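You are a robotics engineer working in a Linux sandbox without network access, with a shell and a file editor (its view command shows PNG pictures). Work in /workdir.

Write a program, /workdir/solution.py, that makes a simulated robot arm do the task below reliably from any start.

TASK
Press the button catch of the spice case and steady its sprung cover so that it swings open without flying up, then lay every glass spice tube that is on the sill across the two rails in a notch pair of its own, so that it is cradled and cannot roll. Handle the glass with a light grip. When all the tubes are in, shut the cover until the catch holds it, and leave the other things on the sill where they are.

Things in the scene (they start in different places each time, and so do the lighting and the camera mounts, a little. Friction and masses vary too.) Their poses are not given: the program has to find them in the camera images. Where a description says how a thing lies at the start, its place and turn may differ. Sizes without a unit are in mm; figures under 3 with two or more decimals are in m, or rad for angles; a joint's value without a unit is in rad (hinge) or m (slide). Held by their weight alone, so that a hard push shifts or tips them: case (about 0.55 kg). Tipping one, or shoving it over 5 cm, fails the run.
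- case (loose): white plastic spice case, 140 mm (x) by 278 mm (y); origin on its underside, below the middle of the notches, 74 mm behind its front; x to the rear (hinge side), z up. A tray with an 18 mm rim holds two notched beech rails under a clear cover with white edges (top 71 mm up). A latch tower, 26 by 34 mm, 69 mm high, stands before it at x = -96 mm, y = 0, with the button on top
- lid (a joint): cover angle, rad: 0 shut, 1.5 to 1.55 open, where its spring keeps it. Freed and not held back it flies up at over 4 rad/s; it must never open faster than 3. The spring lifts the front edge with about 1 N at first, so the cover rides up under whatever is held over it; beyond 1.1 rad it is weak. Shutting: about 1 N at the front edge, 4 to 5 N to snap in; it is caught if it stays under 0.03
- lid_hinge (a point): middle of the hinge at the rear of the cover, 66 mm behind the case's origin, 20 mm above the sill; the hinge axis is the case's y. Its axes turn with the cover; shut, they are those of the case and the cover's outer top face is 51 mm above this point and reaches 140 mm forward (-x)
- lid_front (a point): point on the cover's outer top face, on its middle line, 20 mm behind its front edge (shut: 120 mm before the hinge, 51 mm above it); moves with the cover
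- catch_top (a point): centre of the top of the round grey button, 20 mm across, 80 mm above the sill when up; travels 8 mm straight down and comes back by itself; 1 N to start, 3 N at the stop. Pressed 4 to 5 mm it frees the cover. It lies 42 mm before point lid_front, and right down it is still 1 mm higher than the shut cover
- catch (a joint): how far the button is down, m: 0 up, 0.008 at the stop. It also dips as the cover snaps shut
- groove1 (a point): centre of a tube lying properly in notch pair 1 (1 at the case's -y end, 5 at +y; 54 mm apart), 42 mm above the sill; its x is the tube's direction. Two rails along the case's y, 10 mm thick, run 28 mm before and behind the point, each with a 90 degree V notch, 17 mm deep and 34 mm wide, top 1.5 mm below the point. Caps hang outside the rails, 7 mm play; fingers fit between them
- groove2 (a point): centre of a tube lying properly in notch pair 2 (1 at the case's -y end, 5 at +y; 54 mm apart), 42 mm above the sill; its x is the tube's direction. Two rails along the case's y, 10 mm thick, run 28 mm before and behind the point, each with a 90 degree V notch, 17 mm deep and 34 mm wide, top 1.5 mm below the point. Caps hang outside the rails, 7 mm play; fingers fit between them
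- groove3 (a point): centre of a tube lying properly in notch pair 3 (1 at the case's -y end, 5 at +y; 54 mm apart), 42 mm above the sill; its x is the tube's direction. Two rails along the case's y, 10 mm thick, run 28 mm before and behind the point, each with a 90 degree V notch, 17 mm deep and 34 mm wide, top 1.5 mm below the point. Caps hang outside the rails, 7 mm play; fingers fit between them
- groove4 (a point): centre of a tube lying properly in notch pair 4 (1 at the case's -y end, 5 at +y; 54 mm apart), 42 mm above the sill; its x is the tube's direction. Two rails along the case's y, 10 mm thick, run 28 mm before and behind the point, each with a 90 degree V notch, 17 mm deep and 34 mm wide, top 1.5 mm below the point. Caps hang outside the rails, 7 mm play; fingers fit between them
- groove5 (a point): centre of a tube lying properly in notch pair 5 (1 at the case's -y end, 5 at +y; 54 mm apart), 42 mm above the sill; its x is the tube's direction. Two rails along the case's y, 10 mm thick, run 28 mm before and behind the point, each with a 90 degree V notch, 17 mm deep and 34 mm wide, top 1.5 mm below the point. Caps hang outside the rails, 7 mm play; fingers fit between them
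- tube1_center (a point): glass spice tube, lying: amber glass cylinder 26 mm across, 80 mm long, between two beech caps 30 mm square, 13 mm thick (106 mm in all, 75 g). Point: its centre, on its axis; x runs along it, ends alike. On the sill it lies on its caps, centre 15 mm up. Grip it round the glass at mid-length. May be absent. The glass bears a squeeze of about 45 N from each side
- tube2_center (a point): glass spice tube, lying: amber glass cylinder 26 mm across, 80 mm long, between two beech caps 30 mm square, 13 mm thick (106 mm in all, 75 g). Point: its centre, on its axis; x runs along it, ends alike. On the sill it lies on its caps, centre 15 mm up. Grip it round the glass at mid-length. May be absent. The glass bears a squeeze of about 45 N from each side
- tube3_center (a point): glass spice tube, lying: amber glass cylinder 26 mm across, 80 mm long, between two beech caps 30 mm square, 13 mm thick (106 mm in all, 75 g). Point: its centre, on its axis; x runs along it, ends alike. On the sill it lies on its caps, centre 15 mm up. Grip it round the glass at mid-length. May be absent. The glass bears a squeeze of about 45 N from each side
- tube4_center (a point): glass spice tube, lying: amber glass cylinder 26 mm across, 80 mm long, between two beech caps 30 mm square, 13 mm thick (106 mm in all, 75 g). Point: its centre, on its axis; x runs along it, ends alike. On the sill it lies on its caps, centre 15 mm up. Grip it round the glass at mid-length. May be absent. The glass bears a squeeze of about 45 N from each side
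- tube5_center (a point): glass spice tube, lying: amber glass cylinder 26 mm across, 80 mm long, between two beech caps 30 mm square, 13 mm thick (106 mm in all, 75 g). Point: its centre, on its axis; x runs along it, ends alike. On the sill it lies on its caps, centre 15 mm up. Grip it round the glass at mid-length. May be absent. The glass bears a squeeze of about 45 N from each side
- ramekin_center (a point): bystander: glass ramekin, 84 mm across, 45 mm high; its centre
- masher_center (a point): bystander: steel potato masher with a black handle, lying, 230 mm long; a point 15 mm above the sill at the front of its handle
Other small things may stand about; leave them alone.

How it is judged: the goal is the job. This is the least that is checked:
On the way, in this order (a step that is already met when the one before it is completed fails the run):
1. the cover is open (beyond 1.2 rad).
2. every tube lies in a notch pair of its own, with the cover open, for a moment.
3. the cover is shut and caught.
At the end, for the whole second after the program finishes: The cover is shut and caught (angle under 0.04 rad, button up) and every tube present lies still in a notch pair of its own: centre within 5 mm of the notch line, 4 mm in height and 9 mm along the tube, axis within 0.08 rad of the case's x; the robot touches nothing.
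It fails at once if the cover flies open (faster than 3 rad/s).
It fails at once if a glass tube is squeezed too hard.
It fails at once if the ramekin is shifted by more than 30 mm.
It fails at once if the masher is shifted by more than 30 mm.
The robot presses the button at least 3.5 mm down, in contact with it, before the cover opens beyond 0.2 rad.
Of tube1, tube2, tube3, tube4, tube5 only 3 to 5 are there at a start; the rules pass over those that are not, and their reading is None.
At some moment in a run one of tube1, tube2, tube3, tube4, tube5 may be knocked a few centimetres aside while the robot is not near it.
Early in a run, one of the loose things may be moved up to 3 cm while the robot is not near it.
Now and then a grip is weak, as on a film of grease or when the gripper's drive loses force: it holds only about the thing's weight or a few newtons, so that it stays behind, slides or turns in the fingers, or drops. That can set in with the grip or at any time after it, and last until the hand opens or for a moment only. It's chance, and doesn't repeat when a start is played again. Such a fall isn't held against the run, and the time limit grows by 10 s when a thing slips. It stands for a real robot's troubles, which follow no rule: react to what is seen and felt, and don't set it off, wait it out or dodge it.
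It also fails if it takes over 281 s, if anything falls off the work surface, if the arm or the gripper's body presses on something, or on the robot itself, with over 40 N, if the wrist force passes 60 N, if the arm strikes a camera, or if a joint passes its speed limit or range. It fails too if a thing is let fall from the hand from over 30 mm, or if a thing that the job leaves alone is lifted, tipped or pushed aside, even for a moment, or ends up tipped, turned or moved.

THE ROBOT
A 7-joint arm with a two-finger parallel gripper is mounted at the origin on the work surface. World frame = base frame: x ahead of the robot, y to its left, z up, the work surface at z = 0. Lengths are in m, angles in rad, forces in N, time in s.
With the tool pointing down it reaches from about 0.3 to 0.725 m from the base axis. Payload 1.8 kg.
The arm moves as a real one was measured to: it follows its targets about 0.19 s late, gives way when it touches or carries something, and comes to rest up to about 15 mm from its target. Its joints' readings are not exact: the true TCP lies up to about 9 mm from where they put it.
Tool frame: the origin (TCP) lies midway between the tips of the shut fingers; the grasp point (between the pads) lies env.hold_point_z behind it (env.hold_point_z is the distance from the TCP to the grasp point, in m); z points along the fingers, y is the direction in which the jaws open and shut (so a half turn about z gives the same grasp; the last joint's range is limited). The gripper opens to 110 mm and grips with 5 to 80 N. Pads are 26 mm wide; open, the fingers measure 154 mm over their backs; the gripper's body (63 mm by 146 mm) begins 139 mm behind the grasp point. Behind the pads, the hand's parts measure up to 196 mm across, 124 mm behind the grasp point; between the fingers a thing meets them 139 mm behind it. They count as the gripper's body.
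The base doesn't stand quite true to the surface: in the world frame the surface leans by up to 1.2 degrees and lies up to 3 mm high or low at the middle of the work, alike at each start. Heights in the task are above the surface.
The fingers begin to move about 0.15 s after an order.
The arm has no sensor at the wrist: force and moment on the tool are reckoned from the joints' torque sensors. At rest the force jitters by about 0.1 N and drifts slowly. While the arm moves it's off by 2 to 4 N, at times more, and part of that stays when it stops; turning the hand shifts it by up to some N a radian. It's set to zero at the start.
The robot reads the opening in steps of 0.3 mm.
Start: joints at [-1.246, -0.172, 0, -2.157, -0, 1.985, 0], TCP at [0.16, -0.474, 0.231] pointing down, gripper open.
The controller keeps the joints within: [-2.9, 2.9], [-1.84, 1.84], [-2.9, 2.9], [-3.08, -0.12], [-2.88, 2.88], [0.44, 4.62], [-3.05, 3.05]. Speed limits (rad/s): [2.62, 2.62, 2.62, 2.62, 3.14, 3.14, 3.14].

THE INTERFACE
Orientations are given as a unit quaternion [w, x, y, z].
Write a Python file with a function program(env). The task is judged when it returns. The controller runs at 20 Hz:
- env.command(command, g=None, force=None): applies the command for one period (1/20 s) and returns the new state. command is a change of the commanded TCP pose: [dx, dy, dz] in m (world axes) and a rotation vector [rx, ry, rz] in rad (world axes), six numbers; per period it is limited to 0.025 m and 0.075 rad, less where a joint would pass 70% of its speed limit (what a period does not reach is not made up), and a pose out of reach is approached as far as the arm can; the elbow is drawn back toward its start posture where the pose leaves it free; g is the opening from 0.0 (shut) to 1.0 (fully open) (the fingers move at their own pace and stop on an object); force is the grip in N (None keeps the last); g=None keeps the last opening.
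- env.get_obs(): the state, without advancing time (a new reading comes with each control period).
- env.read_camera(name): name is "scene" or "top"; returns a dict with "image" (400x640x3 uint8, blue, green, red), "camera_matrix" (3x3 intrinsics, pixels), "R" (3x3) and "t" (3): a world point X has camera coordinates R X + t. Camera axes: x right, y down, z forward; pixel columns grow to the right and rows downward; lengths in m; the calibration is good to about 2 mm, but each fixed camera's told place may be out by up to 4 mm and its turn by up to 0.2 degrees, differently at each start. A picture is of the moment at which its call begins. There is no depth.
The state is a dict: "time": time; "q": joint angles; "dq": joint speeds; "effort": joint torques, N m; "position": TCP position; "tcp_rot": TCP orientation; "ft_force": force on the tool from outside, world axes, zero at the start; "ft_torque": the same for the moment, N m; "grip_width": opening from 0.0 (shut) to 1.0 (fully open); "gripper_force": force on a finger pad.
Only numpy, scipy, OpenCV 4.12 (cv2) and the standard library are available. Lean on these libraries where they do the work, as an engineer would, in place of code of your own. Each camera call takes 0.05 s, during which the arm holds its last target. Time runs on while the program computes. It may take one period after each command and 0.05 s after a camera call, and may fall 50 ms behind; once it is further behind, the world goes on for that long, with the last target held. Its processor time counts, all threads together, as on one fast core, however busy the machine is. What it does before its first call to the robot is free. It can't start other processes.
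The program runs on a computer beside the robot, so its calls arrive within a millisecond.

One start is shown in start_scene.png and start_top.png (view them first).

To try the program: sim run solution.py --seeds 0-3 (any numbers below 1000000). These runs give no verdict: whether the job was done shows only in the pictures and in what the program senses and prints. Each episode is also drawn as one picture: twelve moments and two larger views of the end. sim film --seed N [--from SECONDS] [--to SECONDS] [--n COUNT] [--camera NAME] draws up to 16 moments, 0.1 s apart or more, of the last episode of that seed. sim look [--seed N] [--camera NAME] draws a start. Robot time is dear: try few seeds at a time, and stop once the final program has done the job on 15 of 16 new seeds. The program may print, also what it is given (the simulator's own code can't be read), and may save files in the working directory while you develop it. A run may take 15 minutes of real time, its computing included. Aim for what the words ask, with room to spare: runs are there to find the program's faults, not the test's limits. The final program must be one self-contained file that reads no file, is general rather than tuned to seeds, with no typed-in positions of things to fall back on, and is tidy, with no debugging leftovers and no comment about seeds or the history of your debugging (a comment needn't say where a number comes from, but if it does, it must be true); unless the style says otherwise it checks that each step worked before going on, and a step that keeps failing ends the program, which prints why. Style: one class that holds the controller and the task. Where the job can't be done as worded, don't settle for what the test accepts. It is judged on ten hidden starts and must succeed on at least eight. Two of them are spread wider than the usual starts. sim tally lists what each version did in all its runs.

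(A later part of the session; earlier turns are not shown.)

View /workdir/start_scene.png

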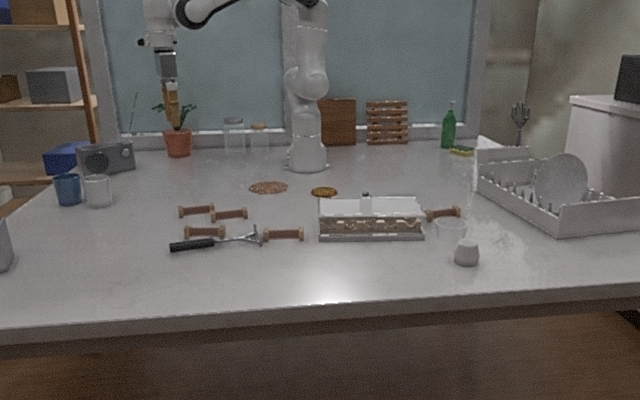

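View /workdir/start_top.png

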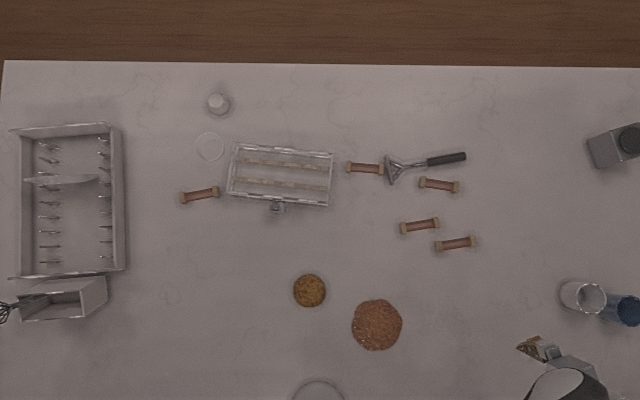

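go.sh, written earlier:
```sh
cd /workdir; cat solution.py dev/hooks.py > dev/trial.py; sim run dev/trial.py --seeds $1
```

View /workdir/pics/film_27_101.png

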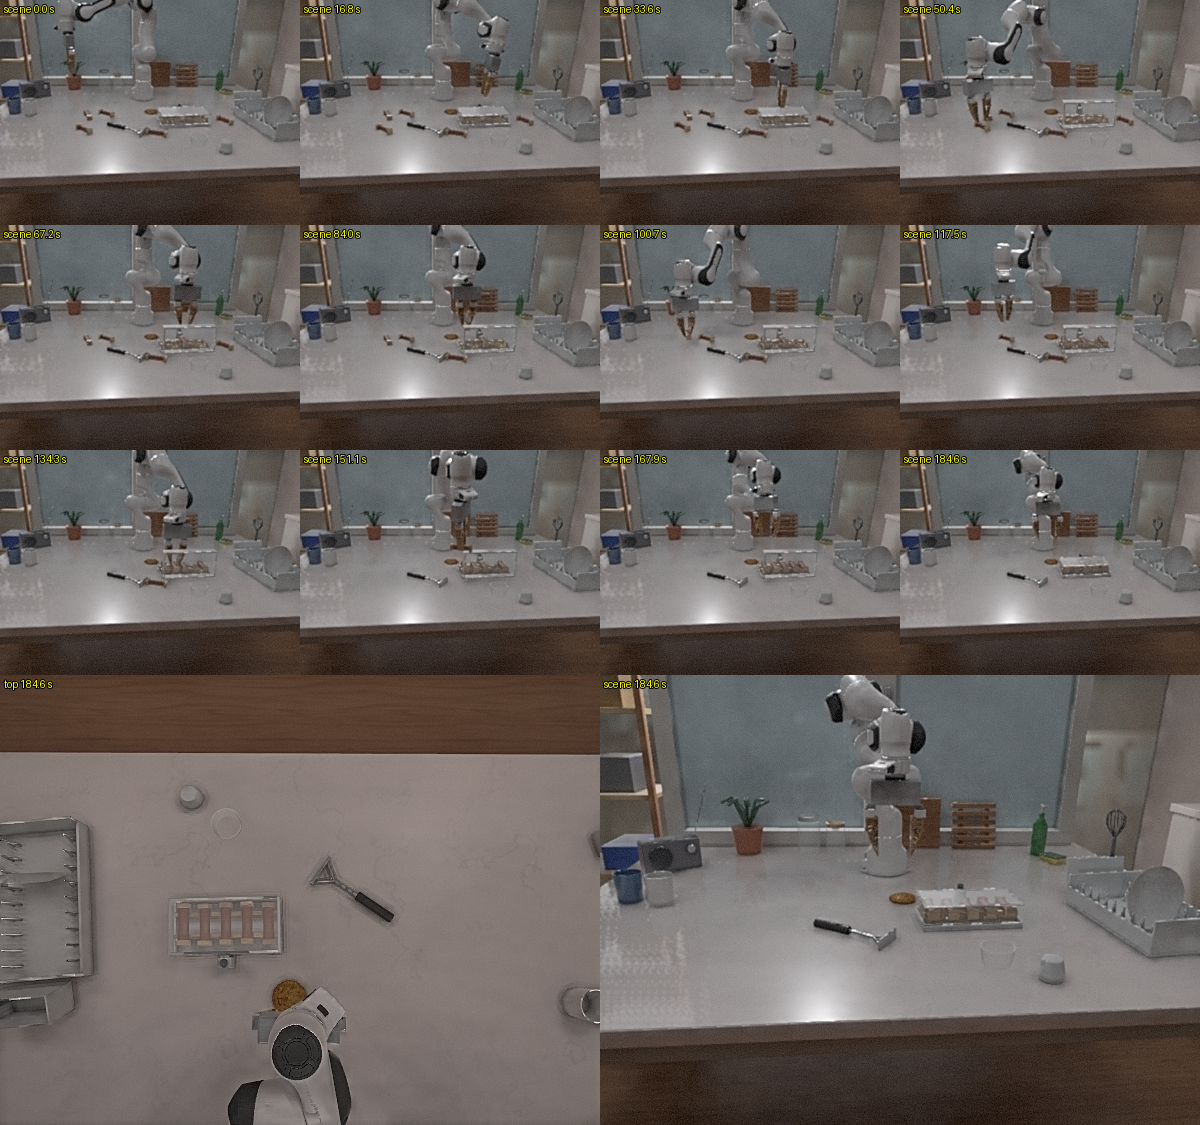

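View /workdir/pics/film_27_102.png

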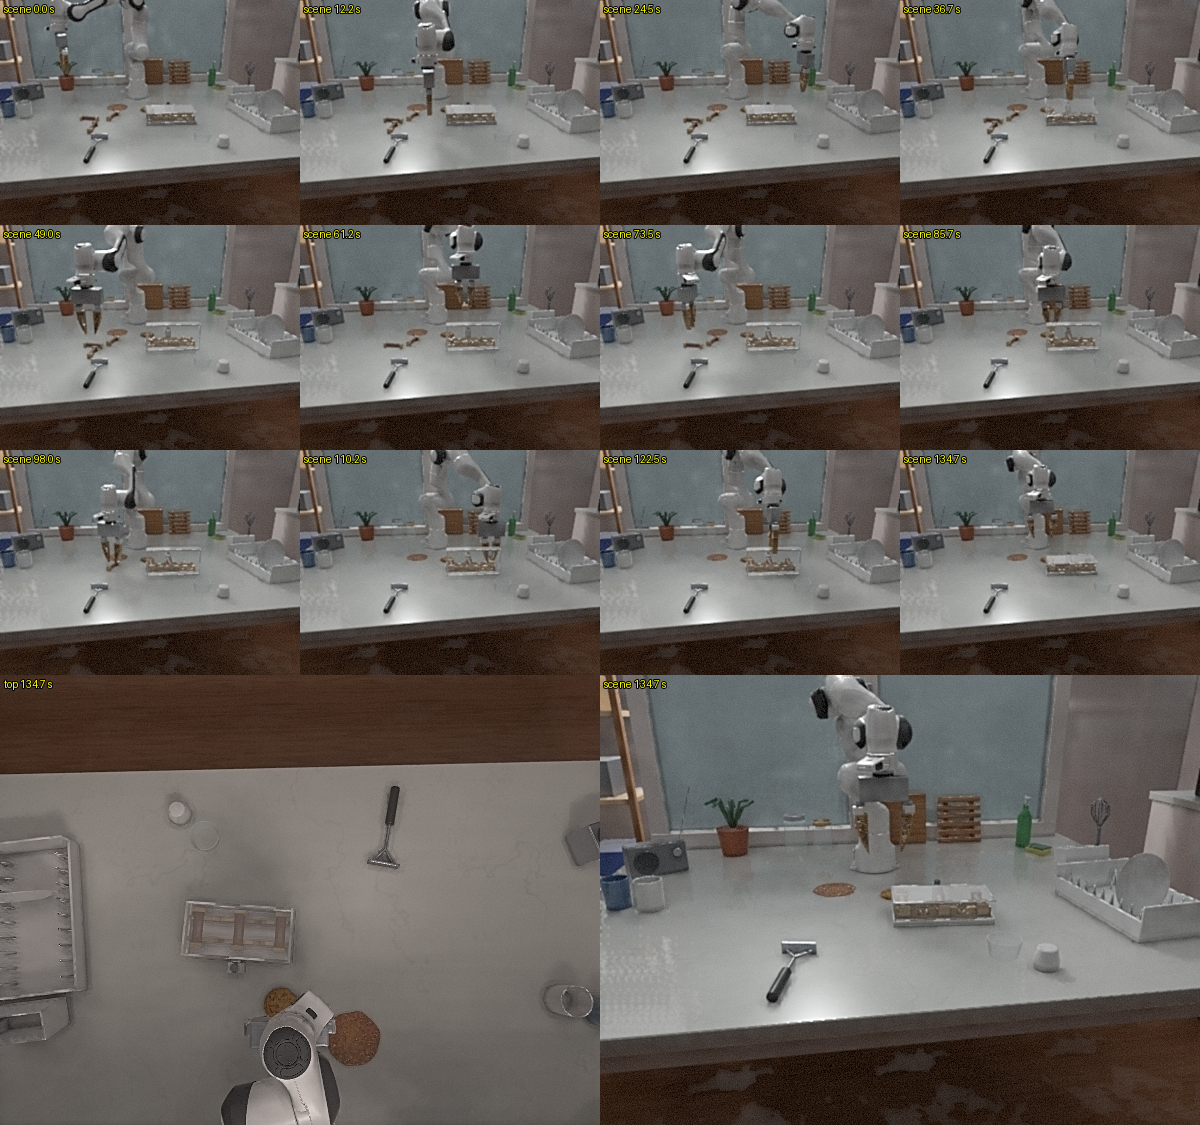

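```bash
cd /workdir && sed -n 336,765p solution.py
```

```bash
cd /workdir && cat dev/hooks.py dev/go.sh dev/t9.py dev/t3.py dev/ed.py; ls data/*.pkl
```

```text
    def tube_box(tube):
        half = np.array([TUBE_HALF, CAP_HALF, CAP_HALF + .001])
        return tube, -half, half

    def obstacles(self, cover, but):
        """Boxes round everything that is known on the sill, but for one tube."""
        boxes = [self.cover_box(cover), (self.case, (-.109, -.017, 0), (-.083, .017, BUTTON[2]))]
        for x0, x1, top in ((CASE_FRONT, CASE_FRONT + .003, RIM_Z), (.063, HINGE[0], RIM_Z),
                            (-.033, -.023, RAIL_TOP), (.023, .033, RAIL_TOP)):
            boxes.append((self.case, (x0, -CASE_HALF, 0), (x1, CASE_HALF, top)))
        for y in (-CASE_HALF, CASE_HALF - .003):
            boxes.append((self.case, (CASE_FRONT, y, 0), (HINGE[0], y + .003, RIM_Z)))
        boxes += [self.tube_box(tube) for tube in self.tubes if tube is not but] + self.walls
        if self.masher is not None:
            boxes += [(self.masher, (-.007, -.046, 0), (.007, .046, .048)),
                      (self.masher, (0, -.028, 0), (.045, .028, .03)),
                      (self.masher, (0, -.014, 0), (.232, .014, .03))]
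        return boxes

    @staticmethod
    def clearance(points, boxes):
        """Least distance from the points to the boxes; negative if one lies inside."""
        least = np.inf
        for pose, low, high in boxes:
            local = to_local(pose, points)
            beyond = np.maximum(low - local, local - high)
            distance = np.linalg.norm(np.maximum(beyond, 0), axis=1) + np.minimum(beyond.max(1), 0)
            least = min(least, distance.min())
        return least

    def resting_pose(self, tube):
        """The tube with the height and slope it would have, laid on whatever is below it."""
        along = np.arange(-TUBE_HALF, TUBE_HALF + .001, .002)
        u, v = np.meshgrid(along, np.linspace(-.012, .012, 13), indexing='ij')
        level = np.r_[tube[:4], 0, 0]
        x, y, _ = np.moveaxis(to_local(self.case, to_sill(level, np.dstack([u, v, 0 * u]))), -1, 0)
        inside = np.minimum(np.minimum(x - CASE_FRONT, HINGE[0] - x), CASE_HALF - abs(y))
        ground = np.select([inside > .003, inside > 0], [FLOOR_Z, RIM_Z], 0)
        notch = RAIL_TOP - np.maximum(NOTCH_DEPTH - abs(y[..., None] - GROOVES_Y).min(-1), 0)
        ground = np.where((inside > 0) & (abs(abs(x) - RAIL_X) < .005), notch, ground)
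        below = np.where(abs(u) > GLASS_HALF, CAP_HALF, np.sqrt(GLASS_RADIUS ** 2 - v ** 2))
        slopes = np.linspace(-.6, .6, 61)
        heights = ((ground + below).max(1) - slopes[:, None] * along).max(1)
        best = np.argmin(heights + .002 * abs(slopes))
        return np.r_[tube[:2], heights[best], tube[3], 0, -np.arctan(slopes[best])]

    # ------------------------------------------------------------------ image tools

    def photograph(self, name, frames=2):
        shots = [self.env.read_camera(name) for _ in range(frames)]
        self.state = self.env.get_obs()
        return self.make_view(name, shots)

    @staticmethod
    def make_view(name, shots):
        """A view holds 'warm' (wood, amber and the fingers; blind to shadows), 'dark' and more."""
        image = np.mean([shot['image'] for shot in shots], 0, dtype=np.float32)
        image /= np.median(image[150:300:2, 150:500:2], (0, 1))
        grey = image @ np.float32([.114, .587, .299])
        coarse = cv2.resize(np.clip(grey * 100, 1, 255).astype(np.uint8), None, fx=.25, fy=.25,
                            interpolation=cv2.INTER_AREA)
        sill = cv2.resize(cv2.medianBlur(coarse, 25), grey.shape[::-1]) / np.float32(100)
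        return SimpleNamespace(
            name=name, K=np.array(shots[0]['camera_matrix']), R=np.array(shots[0]['R']),
            t=np.array(shots[0]['t']), grey=grey, dark=1 - grey / sill,
            warm=image[..., 2] - image[..., 0], blur=1.3 if name == 'top' else 2.)

    def plan_view(self, view, channel, z):
        """A channel of a view, resampled on the map's grid at height z."""
        cells = np.array([[0, MAP_CELL, MAP_ORIGIN[0]], [MAP_CELL, 0, MAP_ORIGIN[1]],
                          [0, 0, z], [0, 0, 1]])
        return cv2.warpPerspective(channel, self.projection(view) @ cells, MAP_SHAPE[::-1],
                                   flags=cv2.INTER_LINEAR | cv2.WARP_INVERSE_MAP)

    @staticmethod
    def search(maps, floors, pattern, candidates, headings):
        """Correlate a pattern (rows of x, y and a value for each map) with plan views.

        Contrast below a map's floor counts little. Returns [score, x, y, heading] for every
        candidate cell, best first.
        """
        margin = int(np.hypot(*pattern[:, :2].T).max() / MAP_CELL) + 2
        maps = [np.pad(cv2.GaussianBlur(m, (0, 0), .7), margin) for m in maps]
        cells, stride = np.argwhere(candidates), maps[0].shape[1]
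        wanted = pattern[:, 2:] - pattern[:, 2:].mean(0)
        wanted = (wanted / np.linalg.norm(wanted, axis=0)).astype(np.float32)
        scores = np.zeros((len(headings), len(cells)))
        for score, heading in zip(scores, headings):
            c, s = np.cos(heading), np.sin(heading)
            offsets = np.rint(pattern[:, :2] @ [[c, s], [-s, c]] / MAP_CELL).astype(int)
            index = ((cells + margin) @ [stride, 1])[:, None] + offsets @ [stride, 1]
            for plan, floor, want in zip(maps, floors, wanted.T):
                seen = plan.take(index)
                score += seen @ want / np.hypot(seen.std(1), floor) / np.sqrt(len(want)) / len(maps)
        found = np.c_[scores.max(0), MAP_ORIGIN + cells * MAP_CELL, headings[scores.argmax(0)]]
        return found[np.argsort(-found[:, 0])]

    def silhouette(self, matrix, solids, pixels):
        """How much of each pixel a set of convex solids covers."""
        cover = np.zeros(pixels.shape[:2], np.float32)
        for solid in solids:
            hull = cv2.convexHull(self.project(matrix, solid).astype(np.float32))[:, 0]
            normals = (np.roll(hull, -1, 0) - hull)[:, ::-1] * np.float32([1, -1])
            normals /= np.linalg.norm(normals, axis=1, keepdims=True) + 1e-9
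            low = np.maximum(hull.min(0) - pixels[0, 0] - 1, 0).astype(int)
            high = np.maximum(hull.max(0) - pixels[0, 0] + 3, 0).astype(int)
            window = np.s_[low[1]:high[1], low[0]:high[0]]
            outside = (pixels[window] @ normals.T - (hull * normals).sum(1)).max(-1)
            cover[window] = np.maximum(cover[window], np.clip(.5 - outside, 0, 1))
        return cover

    def window(self, view, solids, margin):
        """The slice of a view that holds the solids, and its pixels' coordinates."""
        points = self.project(self.projection(view), np.vstack(solids))
        size = np.array(view.grey.shape[::-1])
        u0, v0 = np.clip(points.min(0) - margin, 0, size - 2).astype(int)
        u1, v1 = np.clip(points.max(0) + margin + 1, 2, size).astype(int)
        return np.s_[v0:v1, u0:u1], np.dstack(np.mgrid[v0:v1, u0:u1][::-1]).astype(np.float32)

    def fit(self, view, layers, spread, behind=(), before=(), focus=None, reach=5):
        """Find x such that layers(x), each of one unknown colour, draws the view's warm channel.

        Later layers hide earlier ones; those in behind and before do not move. x starts at zero
        and is expected within its spread. Only pixels within reach of the focus count (by default
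        of the layers). Returns x and the share of the picture that is left unexplained.
        """
        matrix, spread = self.projection(view), np.array(spread)
        solids = focus or sum(layers(0 * spread), [])
        window, pixels = self.window(view, solids, reach + 4)
        outside = (self.silhouette(matrix, solids, pixels) < .5).astype(np.uint8)
        near = cv2.distanceTransform(outside, cv2.DIST_L2, 3) <= reach
        seen = cv2.GaussianBlur(view.warm[window], (0, 0), .7)[near]
        behind, before = ([self.silhouette(matrix, layer, pixels) for layer in still]
                          for still in (behind, before))

        def misfit(x):
            moving = [self.silhouette(matrix, layer, pixels) for layer in layers(x * spread)]
            free, columns = 1, [np.ones(len(seen))]
            for cover in reversed(behind + moving + before):
                shown = cv2.GaussianBlur(cover * free, (0, 0), np.hypot(view.blur, .7))
                columns.append(shown[near])
                free = free * (1 - cover)
            columns = np.transpose(columns)
            drawn = columns @ np.linalg.lstsq(columns, seen, rcond=1e-3)[0]
            return np.r_[(drawn - seen) / (seen.std() + 1e-6), .3 * x]

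        def slopes(x):
            here = misfit(x)
            return np.transpose([(misfit(x + .02 * e) - here) / .02 for e in np.eye(len(x))])

        result = least_squares(misfit, 0 * spread, slopes, loss='soft_l1', f_scale=.3,
                               max_nfev=12, ftol=2e-3)
        return result.x * spread, np.mean(result.fun ** 2)

    # ------------------------------------------------------------------ finding things

    def find_tubes(self, view, lenient):
        """Rough poses of all tubes, as if on the sill; if lenient, faint ones make up the count."""
        warm, dark = (self.plan_view(view, c, CAP_HALF + .005) for c in (view.warm, view.dark))
        pattern = np.vstack([
            lattice(np.linspace(-.033, .033, 7), (-.007, 0, .007), [.8], [1]),
            lattice((-.049, -.045, .045, .049), (-.009, 0, .009), [1], [.3]),
            lattice((-.046, -.012, -.006, 0, .006, .012, .046), (-.024, .024), [0], [0]),
            lattice((-.063, .063), (-.008, .008), [0], [0])])
        # A tube's middle is amber and, unlike a rail, as wide as this disc.
        tint = cv2.GaussianBlur(warm, (0, 0), .7)
        tint -= cv2.erode(tint, np.ones((21, 21)))
        core = cv2.erode(tint, cv2.getStructuringElement(cv2.MORPH_ELLIPSE, (9, 9)))
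        amber = (tint > .05) & (core > .45 * tint)
        tubes = []
        for score, x, y, heading in self.search([warm, dark], (.015, .1), pattern, amber,
                                                np.arange(-18, 18) * np.pi / 36):
            if score < (.58 if lenient else .66) or len(tubes) == (self.tube_count or len(GROOVES_Y)):
                break
            tube = np.array([x, y, CAP_HALF + .005, heading, 0, 0])
            local = [to_local(other, tube[:3]) for other in tubes]
            if any(abs(u) < .09 and abs(v) < .024 for u, v, _ in local):
                continue
            # A row of caps along a rail looks like a tube lying across its neighbours.
            points = self.tube_points(tube)
            crossed = sum(self.clearance(points, [self.tube_box(other)]) < 0 for other in tubes)
            if lenient or crossed < 2:
                tubes.append(tube)
        return tubes

    def find_case(self, view):
        """Rough pose of the case from its two rails; its front is taken to face the robot."""
        warm = self.plan_view(view, view.warm, .03)
        thin = cv2.morphologyEx(warm, cv2.MORPH_TOPHAT, np.ones((11, 11)))
        along, rails = np.linspace(-.125, .125, 17), np.array([0, 2 * RAIL_X])
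        pattern = np.vstack([lattice(rails, along, [1]),
                             lattice((-.016, .016, .040, .072), along[::2], [0]),
                             lattice(rails, (-.155, -.148, -.141, .141, .148, .155), [0])])
        crest = (thin > .04) & (thin >= cv2.dilate(thin, np.ones((3, 1))))
        found = self.search([warm], [.01], pattern, crest, np.arange(-.9, .9, .025))
        if not len(found) or found[0, 0] < .65:
            raise RuntimeError('the case is not to be seen')
        _, x, y, heading = found[0]
        return np.array([x + RAIL_X * np.cos(heading), y + RAIL_X * np.sin(heading), 0,
                         heading, 0, 0])

    def find_masher(self, view):
        """Pose of the masher's head, x toward its handle, or None."""
        dark = self.plan_view(view, view.dark, .02)
        handle = np.linspace(-.045, .045, 7)
        pattern = np.vstack([
            lattice(handle, (-.005, .005), [1]), lattice(handle, (-.018, .018), [0]),
            lattice((-.07, -.09, -.11), [0], [.5]), lattice((-.07, -.09, -.11), (-.015, .015), [0]),
            lattice([-.174], np.linspace(-.036, .036, 7), [.5]),
            lattice([-.19], np.linspace(-.036, .036, 7), [0]),
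            lattice((.062, .08, .1), (-.005, .005), [0])])
        candidates = cv2.erode(dark, np.ones((5, 5))) > .2
        candidates[:100] = False
        found = self.search([dark], [.15], pattern, candidates, np.arange(180) * np.pi / 90)
        if not len(found) or found[0, 0] < .55:
            return None
        _, x, y, heading = found[0]
        return np.array([x - .174 * np.cos(heading), y - .174 * np.sin(heading), 0, heading, 0, 0])

    def find_cover_angle(self, views):
        """The cover rests shut or wide open: the angle at which its edges lie on thin lines."""
        edges = np.vstack([
            lattice([-COVER_LENGTH + .002], np.linspace(-.13, .13, 40), [COVER_HEIGHT - .002]),
            lattice(np.linspace(-.135, -.03, 15), (-.137, .137), [COVER_HEIGHT - .002])])
        angles, scores = np.r_[0, np.arange(1.24, 1.56, .02)], 0
        outlines = np.array([to_sill(self.hinge_pose(angle), edges) for angle in angles])
        for view in views:
            grey = cv2.GaussianBlur(view.grey, (0, 0), .6)
            lines = abs(grey - cv2.medianBlur(grey, 5)).clip(0, .08)
            lines = cv2.dilate(lines, np.ones((3, 3)))
            u, v = np.moveaxis(self.project(self.projection(view), outlines), -1, 0)
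            scores = scores + map_coordinates(lines, [v, u], order=1).mean(1)
        scores[0] *= .7         # the shut outline always finds some lines in the case beneath it
        return angles[np.argmax(scores)]

    def map_clutter(self, view):
        """The map cells that hold the edge of a thing, a coloured mark or a sharp shadow."""
        grey = cv2.GaussianBlur(view.grey, (0, 0), .8)
        relief = cv2.morphologyEx(grey, cv2.MORPH_GRADIENT, np.ones((3, 3))) / grey
        return (self.plan_view(view, relief, .005) > .075) | (self.plan_view(view, view.warm, 0) > .15)

    def find_walls(self, clutter):
        """Boxes for long things, such as a dish rack, that stand beyond the outermost tubes."""
        y = MAP_ORIGIN[1] + MAP_CELL * np.arange(MAP_SHAPE[1])
        long_edge = clutter[80:220].mean(0) > .65
        walls = []
        for side in (-1, 1):
            outermost = max(side * thing[1] for thing in self.tubes + [self.case])
            beyond = side * y[long_edge & (side * y > max(outermost + .025, .45))]
            if len(beyond):
                low, high = sorted((side * beyond.min(), side))
                walls.append((np.zeros(6), (.2, low, 0), (.8, high, .1)))
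        return walls

    def map_free_room(self, clutter):
        """For every map cell, the distance to clutter or to the ground the case and cover take."""
        ground = to_sill(self.case, [(-.11, -.15, 0), (-.11, .15, 0), (.13, .15, 0), (.13, -.15, 0)])
        free = (~clutter).astype(np.uint8)
        cv2.fillConvexPoly(free, ((ground[:, :2] - MAP_ORIGIN) / MAP_CELL)[:, ::-1].astype(int), 0)
        return cv2.distanceTransform(free, cv2.DIST_L2, 3) * MAP_CELL

    def free_spot(self, wish, room, apart_from=()):
        """A place well within reach, near the wished one, with that much room round it."""
        xy = MAP_ORIGIN + np.moveaxis(np.indices(MAP_SHAPE), 0, -1) * MAP_CELL
        cost = np.linalg.norm(xy - wish, axis=-1) + 20 * np.maximum(room - self.room, 0)
        for other in apart_from:
            cost += 3 * np.maximum(.2 - np.linalg.norm(xy - other, axis=-1), 0)
        cost[(xy[..., 0] < .37) | (abs(xy[..., 1]) > .4) | (np.linalg.norm(xy, axis=-1) > .66)] = np.inf
        return xy.reshape(-1, 2)[cost.argmin()]

    def groove_of(self, tube):
        """Index of the notch pair in which a tube lies properly, or None."""
        x, y, _ = to_local(self.case, tube[:3])
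        index = int(abs(GROOVES_Y - y).argmin())
        proper = (abs(x) < .0065 and abs(y - GROOVES_Y[index]) < .0045
                  and abs(half_turn_wrap(tube[3] - self.case[3])) < .07)
        return index if proper and abs(tube[2] - GROOVE_Z) < .001 else None

    def fit_tube(self, view, tube, others):
        def moved(x):
            return tube + [x[0], x[1], 0, x[2], 0, 0]

        behind = [self.rail_solids(self.case)] + self.merged_layers(others)
        return moved(self.fit(view, lambda x: self.tube_layers(moved(x)), (.005, .005, .1), behind)[0])

    def merged_layers(self, tubes):
        layers = [self.tube_layers(tube) for tube in tubes]
        return [sum((layer[i] for layer in layers), []) for i in (0, 1)]

    def fit_case(self, view, tubes):
        def moved(x):
            return self.case + [x[0], x[1], 0, x[2], 0, 0]

        x, misfit = self.fit(view, lambda x: [self.rail_solids(moved(x))], (.005, .005, .04),
                             before=self.merged_layers(tubes))
        self.case = moved(x)
        return misfit

    def survey(self, top, scene, lenient=False):
        """Update the case, its cover, the tubes, the masher and the free room from two views."""
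        def at_height(tube, z):
            return np.r_[self.raised(top, tube[:3], z), tube[3:]]

        def over_rails(tube):
            x, y, _ = to_local(self.case, tube[:3])
            return abs(x) < .04 and abs(y) < CASE_HALF

        if not self.filled:
            self.case = self.find_case(top)
        tubes = [at_height(tube, GROOVE_Z if over_rails(tube) else CAP_HALF)
                 for tube in self.find_tubes(top, lenient)]
        if not self.tube_count:         # at the start the case is empty
            tubes = [tube for tube in tubes if not over_rails(tube)]
        if self.fit_case(top, tubes) > .25:
            self.case = self.find_case(top)
            self.fit_case(top, tubes)
        for i in range(len(tubes)):
            tubes[i] = self.fit_tube(top, tubes[i], tubes[:i] + tubes[i + 1:])
            if self.groove_of(tubes[i]) is None:
                for _ in range(2):
                    tubes[i] = self.resting_pose(at_height(tubes[i], self.resting_pose(tubes[i])[2]))
        self.tubes, self.scene = tubes, scene
        self.filled = {self.groove_of(tube) for tube in tubes} - {None}
        self.loose = [tube for tube in tubes if self.groove_of(tube) is None]
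        self.masher = self.find_masher(top)
        self.cover = self.find_cover_angle([top, scene])
        clutter = self.map_clutter(top)
        self.walls, self.room = self.find_walls(clutter), self.map_free_room(clutter)

    def look(self):
        """Draw the arm back and survey the sill; from a second place if a tube is missing."""
        for second, lookout in enumerate(LOOKOUTS):
            self.travel(lookout)
            self.wait(.3)
            self.survey(self.photograph('top', 3), self.photograph('scene', 3), second)
            if len(self.tubes) >= self.tube_count:
                return
        raise RuntimeError(f'only {len(self.tubes)} of {self.tube_count} tubes are to be seen')

    def has_moved(self, things):
        """Whether any of some things (sets of points) has moved since the last survey."""
        view = self.photograph('scene')
        for points in things:
            window = self.window(view, [points], 2)[0]
            wider = tuple(slice(max(side.start - 2, 0), side.stop + 2) for side in window)
            match = cv2.matchTemplate(view.warm[wider], self.scene.warm[window], cv2.TM_CCOEFF_NORMED)
            if match.max() < .8 or match[2, 2] < match.max() - .01:
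                return True
        return False

    # ------------------------------------------------------------------ calibration

    def sight_fingers(self):
        """Measure where the fingers' outline lies in the top view. Returns whether it was seen."""
        view, hand = self.photograph('top', 3), self.hand_pose()
        matrix, solids = self.projection(view), self.finger_solids(self.width)
        corners = self.project(matrix, to_sill(hand, solids)).astype(np.float32)
        points, normals = [], []
        for solid, own in zip(solids, corners):
            hull = cv2.convexHull(own, returnPoints=False)[:, 0]
            for i, j in zip(hull, np.roll(hull, -1)):
                edge, length = own[j] - own[i], np.linalg.norm(own[j] - own[i])
                for share in np.arange(.5, length) / length:
                    if .012 < solid[i, 2] + share * (solid[j, 2] - solid[i, 2]) < .062:
                        points.append(own[i] + share * edge)
                        normals.append(edge[::-1] * [1, -1] / length)
        points, normals = np.array(points), np.array(normals)
        warm = cv2.GaussianBlur(view.warm, (0, 0), .6)

        def contrast(at, order):
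            inner, outer = (map_coordinates(warm, np.moveaxis(at + side * normals, -1, 0)[::-1],
                                            order=order) for side in (-1, 1))
            return inner - outer

        shifts = lattice(np.arange(-10, 10.1, .5), np.arange(-10, 10.1, .5))
        shift = shifts[contrast(points + shifts[:, None], 1).mean(1).argmax()]
        across = np.arange(-2, 2.01, .05)
        profiles = contrast(points + shift + across[:, None, None] * normals, 3)
        offsets = across[profiles.argmax(0)]
        good = (profiles.max(0) > .02) & (abs(offsets) < 1.9)
        if good.mean() < .6:
            return False
        # The third unknown is how much the blur thins or thickens the fingers all round.
        design = np.c_[normals, np.ones(len(normals))][good]
        result = least_squares(lambda x: design @ x - offsets[good], np.zeros(3),
                               loss='cauchy', f_scale=.3)
        if np.median(abs(result.fun)) > .5:
            return False
        pixel = self.project(matrix, to_sill(hand, (0, 0, .03))) + shift + result.x[:2]
        self.sightings.append((view, self.state['q'], pixel))
        return True

    def solve_errors(self):
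        """Estimate joint offsets, camera error and the sill's plane from sightings and touches."""
        def misfit(x):
            errors, rows = x * ERROR_SIZES, [x]
            for view, q, pixel in self.sightings:
                tcp, rot = self.hand(q, errors)
                point = tcp - (.03 + errors[16]) * rot[:, 2]
                rows.append((self.project(self.projection(view, errors), point) - pixel) / .3)
            for q in self.touches:
                tcp, rot = self.hand(q, errors)
                rows.append([(tcp[2] - PAD_HALF * abs(rot[2, 0])) / .0004])
            return np.concatenate(rows)

        self.errors = least_squares(misfit, self.errors / ERROR_SIZES).x * ERROR_SIZES

    def calibrate(self):
        """At three free places, show the fingers to the top camera and then touch the sill."""
        spots = []
        for wish in ((.42, .3), (.38, -.32), (.64, -.1)):
            spots.append(self.free_spot(wish, .06, spots))
        for x, y in sorted(spots, key=lambda spot: spot[1]):
            for lean in (.68, .85):
                self.opening = .044
                self.move((x, y, .14, -np.pi / 2, 0, np.copysign(lean - abs(y) / 1.1, -y)))
                self.settle(.004)
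                self.wait(.2)
                if self.sight_fingers():
                    break
            self.opening = 0
            self.move((x, y, .1, -np.pi / 2, 0, 0))
            if (not self.lower(.02, .07, .3, .02) and self.lower(-.02, .02, .3)
                    and self.pad_force > .3 and self.pose[2] < .014):
                self.touches.append(self.state['q'])
            self.rise(.14)
            self.solve_errors()
        if len(self.sightings) < 2 or len(self.touches) < 2:
            raise RuntimeError('the hand could not be calibrated against the camera and the sill')
```

```text

# ---- development logging
import pickle as _pk, time as _tm
def _wrap():
    C=SpiceCaseRobot;np.set_printoptions(precision=1,suppress=True,linewidth=200)
    D=dict(log=[],views=[],calls=[]);st=['']
    def hook(name,after=None):
        f=getattr(C,name)
        def g(self,*a,**k):
            st.append(name);t=self.state['time'];n=len(D['log'])
            try:r=f(self,*a,**k)
            finally:st.pop()
            if name not in('step',):D['calls'].append((name,n,len(D['log']),len(D['views'])))
            if after:
                m=after(self,r,*a)
                if m is not None:print('%.1f %s'%(self.state['time'],name),m)
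            return r
        setattr(C,name,g)
    def stp(s,r,p):D['log'].append(dict(s.state,e=s.lag,rp=s.pose,I=s.integral.copy(),tag=st[-1][:3],top=st[1:],hand=s.hand_pose() if st[-1] in('lower','open_cover','shut_cover') else None))
    hook('step',stp)
    mv=C.make_view
    def mk(name,shots):
        D['views'].append(dict(shots[0],name=name,image=(sum(x['image'].astype(np.uint16) for x in shots)//len(shots)).astype(np.uint8)));return mv(name,shots)
    C.make_view=staticmethod(mk)
    def ph(s,r,*a):D['views'][-1].update(state=s.state,errors=s.errors,case=s.case,why=st[-1],filled=set(s.filled))
    hook('photograph',ph)
    def sv(s,r,*a):
        rel=[(s.groove_of(t),*np.round(to_local(s.case,t[:3])[:2]*1e3-(0,GROOVES_Y[s.groove_of(t)]*1e3),1).tolist()) for t in s.tubes if s.groove_of(t) is not None]
        return 'case %s cover %.2f in %s loose %s masher %s walls %s'%(s.case[[0,1,3]]*1e3,s.cover,sorted(rel),sorted((t[:4]*1e3).round().astype(int).tolist() for t in s.loose),None if s.masher is None else (s.masher[[0,1,3]]*1e3).round(),[round(float(w[1][1]),3) for w in s.walls])
    hook('survey',sv);hook('sight_fingers',lambda s,r:None if r else r);hook('calibrate',lambda s,r:(s.errors*1e3,len(s.sightings),len(s.touches)))
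    hook('has_moved',lambda s,r,*a:r or None)
    hook('lower',lambda s,r,*a:'%s %s z %.1f of %.1f pad %.1f'%(st[-1],r,s.hand_pose()[2]*1e3,a[0]*1e3,s.pad_force) if (r or st[-1] not in('pick','calibrate')) else None)
    hook('pick',lambda s,r,g,*a:'held %s w %.1f f %.1f room %.0f tilt %s'%(None if r is None else r[[0,2,5]]*1e3,s.width*1e3,s.pad_force,g.room*1e3,g.pose[4:]*100))
    ft=C.fit
    def fit(s,*a,**k):
        r=ft(s,*a,**k);s.lastfit=r;return r
    C.fit=fit
    hook('inspect',lambda s,r,h:'%s fit %s %.2f'%(r[[0,2,5]]*1e3,s.lastfit[0]*1e3,s.lastfit[1]))
    hook('way_out',lambda s,r,g:r*1e3 if r[0] or r[1] else None)
    hook('set_aside',lambda s,r,h:'')
    for n in 'move settle wait open_cover shut_cover lay_down release look travel stow'.split():hook(n)
    return D
_program=program
def program(env):
    D=_wrap()
    try:_program(env)
    finally:
        o=D['views'][0];key='%.5f'%abs(o['t'][0])
        _pk.dump(D,open('data/run_%s.pkl'%key,'wb'));print('log',key)
cd /workdir; cat solution.py dev/hooks.py > dev/trial.py; sim run dev/trial.py --seeds $1
from off import *
o=SpiceCaseRobot.search;L=[]
def sp(*a):
    f=o(*a);L.append(f);return f
SpiceCaseRobot.search=staticmethod(sp)
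import inspect,textwrap
ns=dict(vars(S));exec(textwrap.dedent(inspect.getsource(SpiceCaseRobot.find_cover_angle)).replace("    return angles[","    self.dbg=(scores[0],scores[1:].max())\n    return angles["),ns);SpiceCaseRobot.find_cover_angle=ns['find_cover_angle']
of=SpiceCaseRobot.fit;F=[]
def ft(*a,**k):
    x=of(*a,**k);F.append(x[1]);return x
SpiceCaseRobot.fit=ft
for fn in sorted(glob.glob('data/run_*')) if len(sys.argv)<2 else ['data/run_%s.pkl'%k for k in sys.argv[1:]]:
    V=[v for v in pickle.load(open(fn,'rb'))['views'] if v['why']=='look'];print(fn)
    for top,sc in zip(V[::2],V[1::2]):
        r=robot();r.errors=top['errors'];r.case=top['case'];r.filled=top['filled'];r.tube_count=9;L.clear();F.clear()
        w=r.make_view('top',[top]);r.survey(w,r.make_view('scene',[sc]));f=L[0 if top['filled'] else 1]
        d=np.array([np.hypot(*(f[:,1:3]-r.raised(w,u[:3],.02)[:2]).T) for u in r.tubes])
        print('  ',len(r.tubes),len(r.filled),np.round(sorted(f[k<.015,0].max() for k in d),2),'false %.2f'%f[d.min(0)>.03,0].max(),'fit %.2f %.2f'%(F[0],max(F[1:])),'cover %.2f'%r.cover,np.round(r.dbg,3),'mash %.2f'%L[-1][0,0])
from off import *
D=pickle.load(open('data/run_%s.pkl'%sys.argv[1],'rb'));V=[v for v in D['views'] if v['why']=='look'];k=int(sys.argv[2])
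top,sc=V[2*k],V[2*k+1];r=robot();r.errors=top['errors'];r.case=top['case'];r.filled=top['filled'];r.tube_count=9
a,b=r.make_view('top',[top]),r.make_view('scene',[sc]);r.survey(a,b);print(r.cover,r.tubes)
def crop(v,im,f):
    u,w=(r.project(r.projection(v),to_sill(r.case,(.02,0,.07)))*f).astype(int);return im[w-55*f:w+55*f,u-75*f:u+75*f]
R=lambda im:cv2.resize(im,None,fx=4,fy=4,interpolation=cv2.INTER_CUBIC);g=lambda a:cv2.cvtColor(np.clip(a,0,255).astype(np.uint8),8)
cv2.imwrite('data/a.png',np.vstack([np.hstack([crop(v,R(cv2.convertScaleAbs(s['image'],alpha=1.3)),4),crop(v,draw(r,v,s['image'],4),4),crop(v,R(g(v.warm*400+50)),4)]) for v,s in((a,top),(b,sc))]+[np.pad(np.hstack([top['image'],sc['image']]),((0,0),(0,520),(0,0)))]))
s=open('/workdir/solution.py').read()
def rep(a,b):
    global s
    assert s.count(a)==1,(s.count(a),a)
    s=s.replace(a,b)
def between(a,b,new):
    global s
    i=s.index(a);j=s.index(b,i);s=s[:i]+new+s[j:]
def save():open('/workdir/solution.py','w').write(s)
data/cap_1799225309990506713.pkl
data/cap_1799225310012809076.pkl
data/ex1r.pkl
data/ex2_1799226077045231632.pkl
data/run_0.00077.pkl
data/run_0.00315.pkl
data/run_0.00350.pkl
data/run_0.00993.pkl
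data/run_0.01156.pkl
data/run_0.01164.pkl
data/run_0.01283.pkl
data/run_0.01778.pkl
data/run_0.02250.pkl
data/run_0.03022.pkl
```

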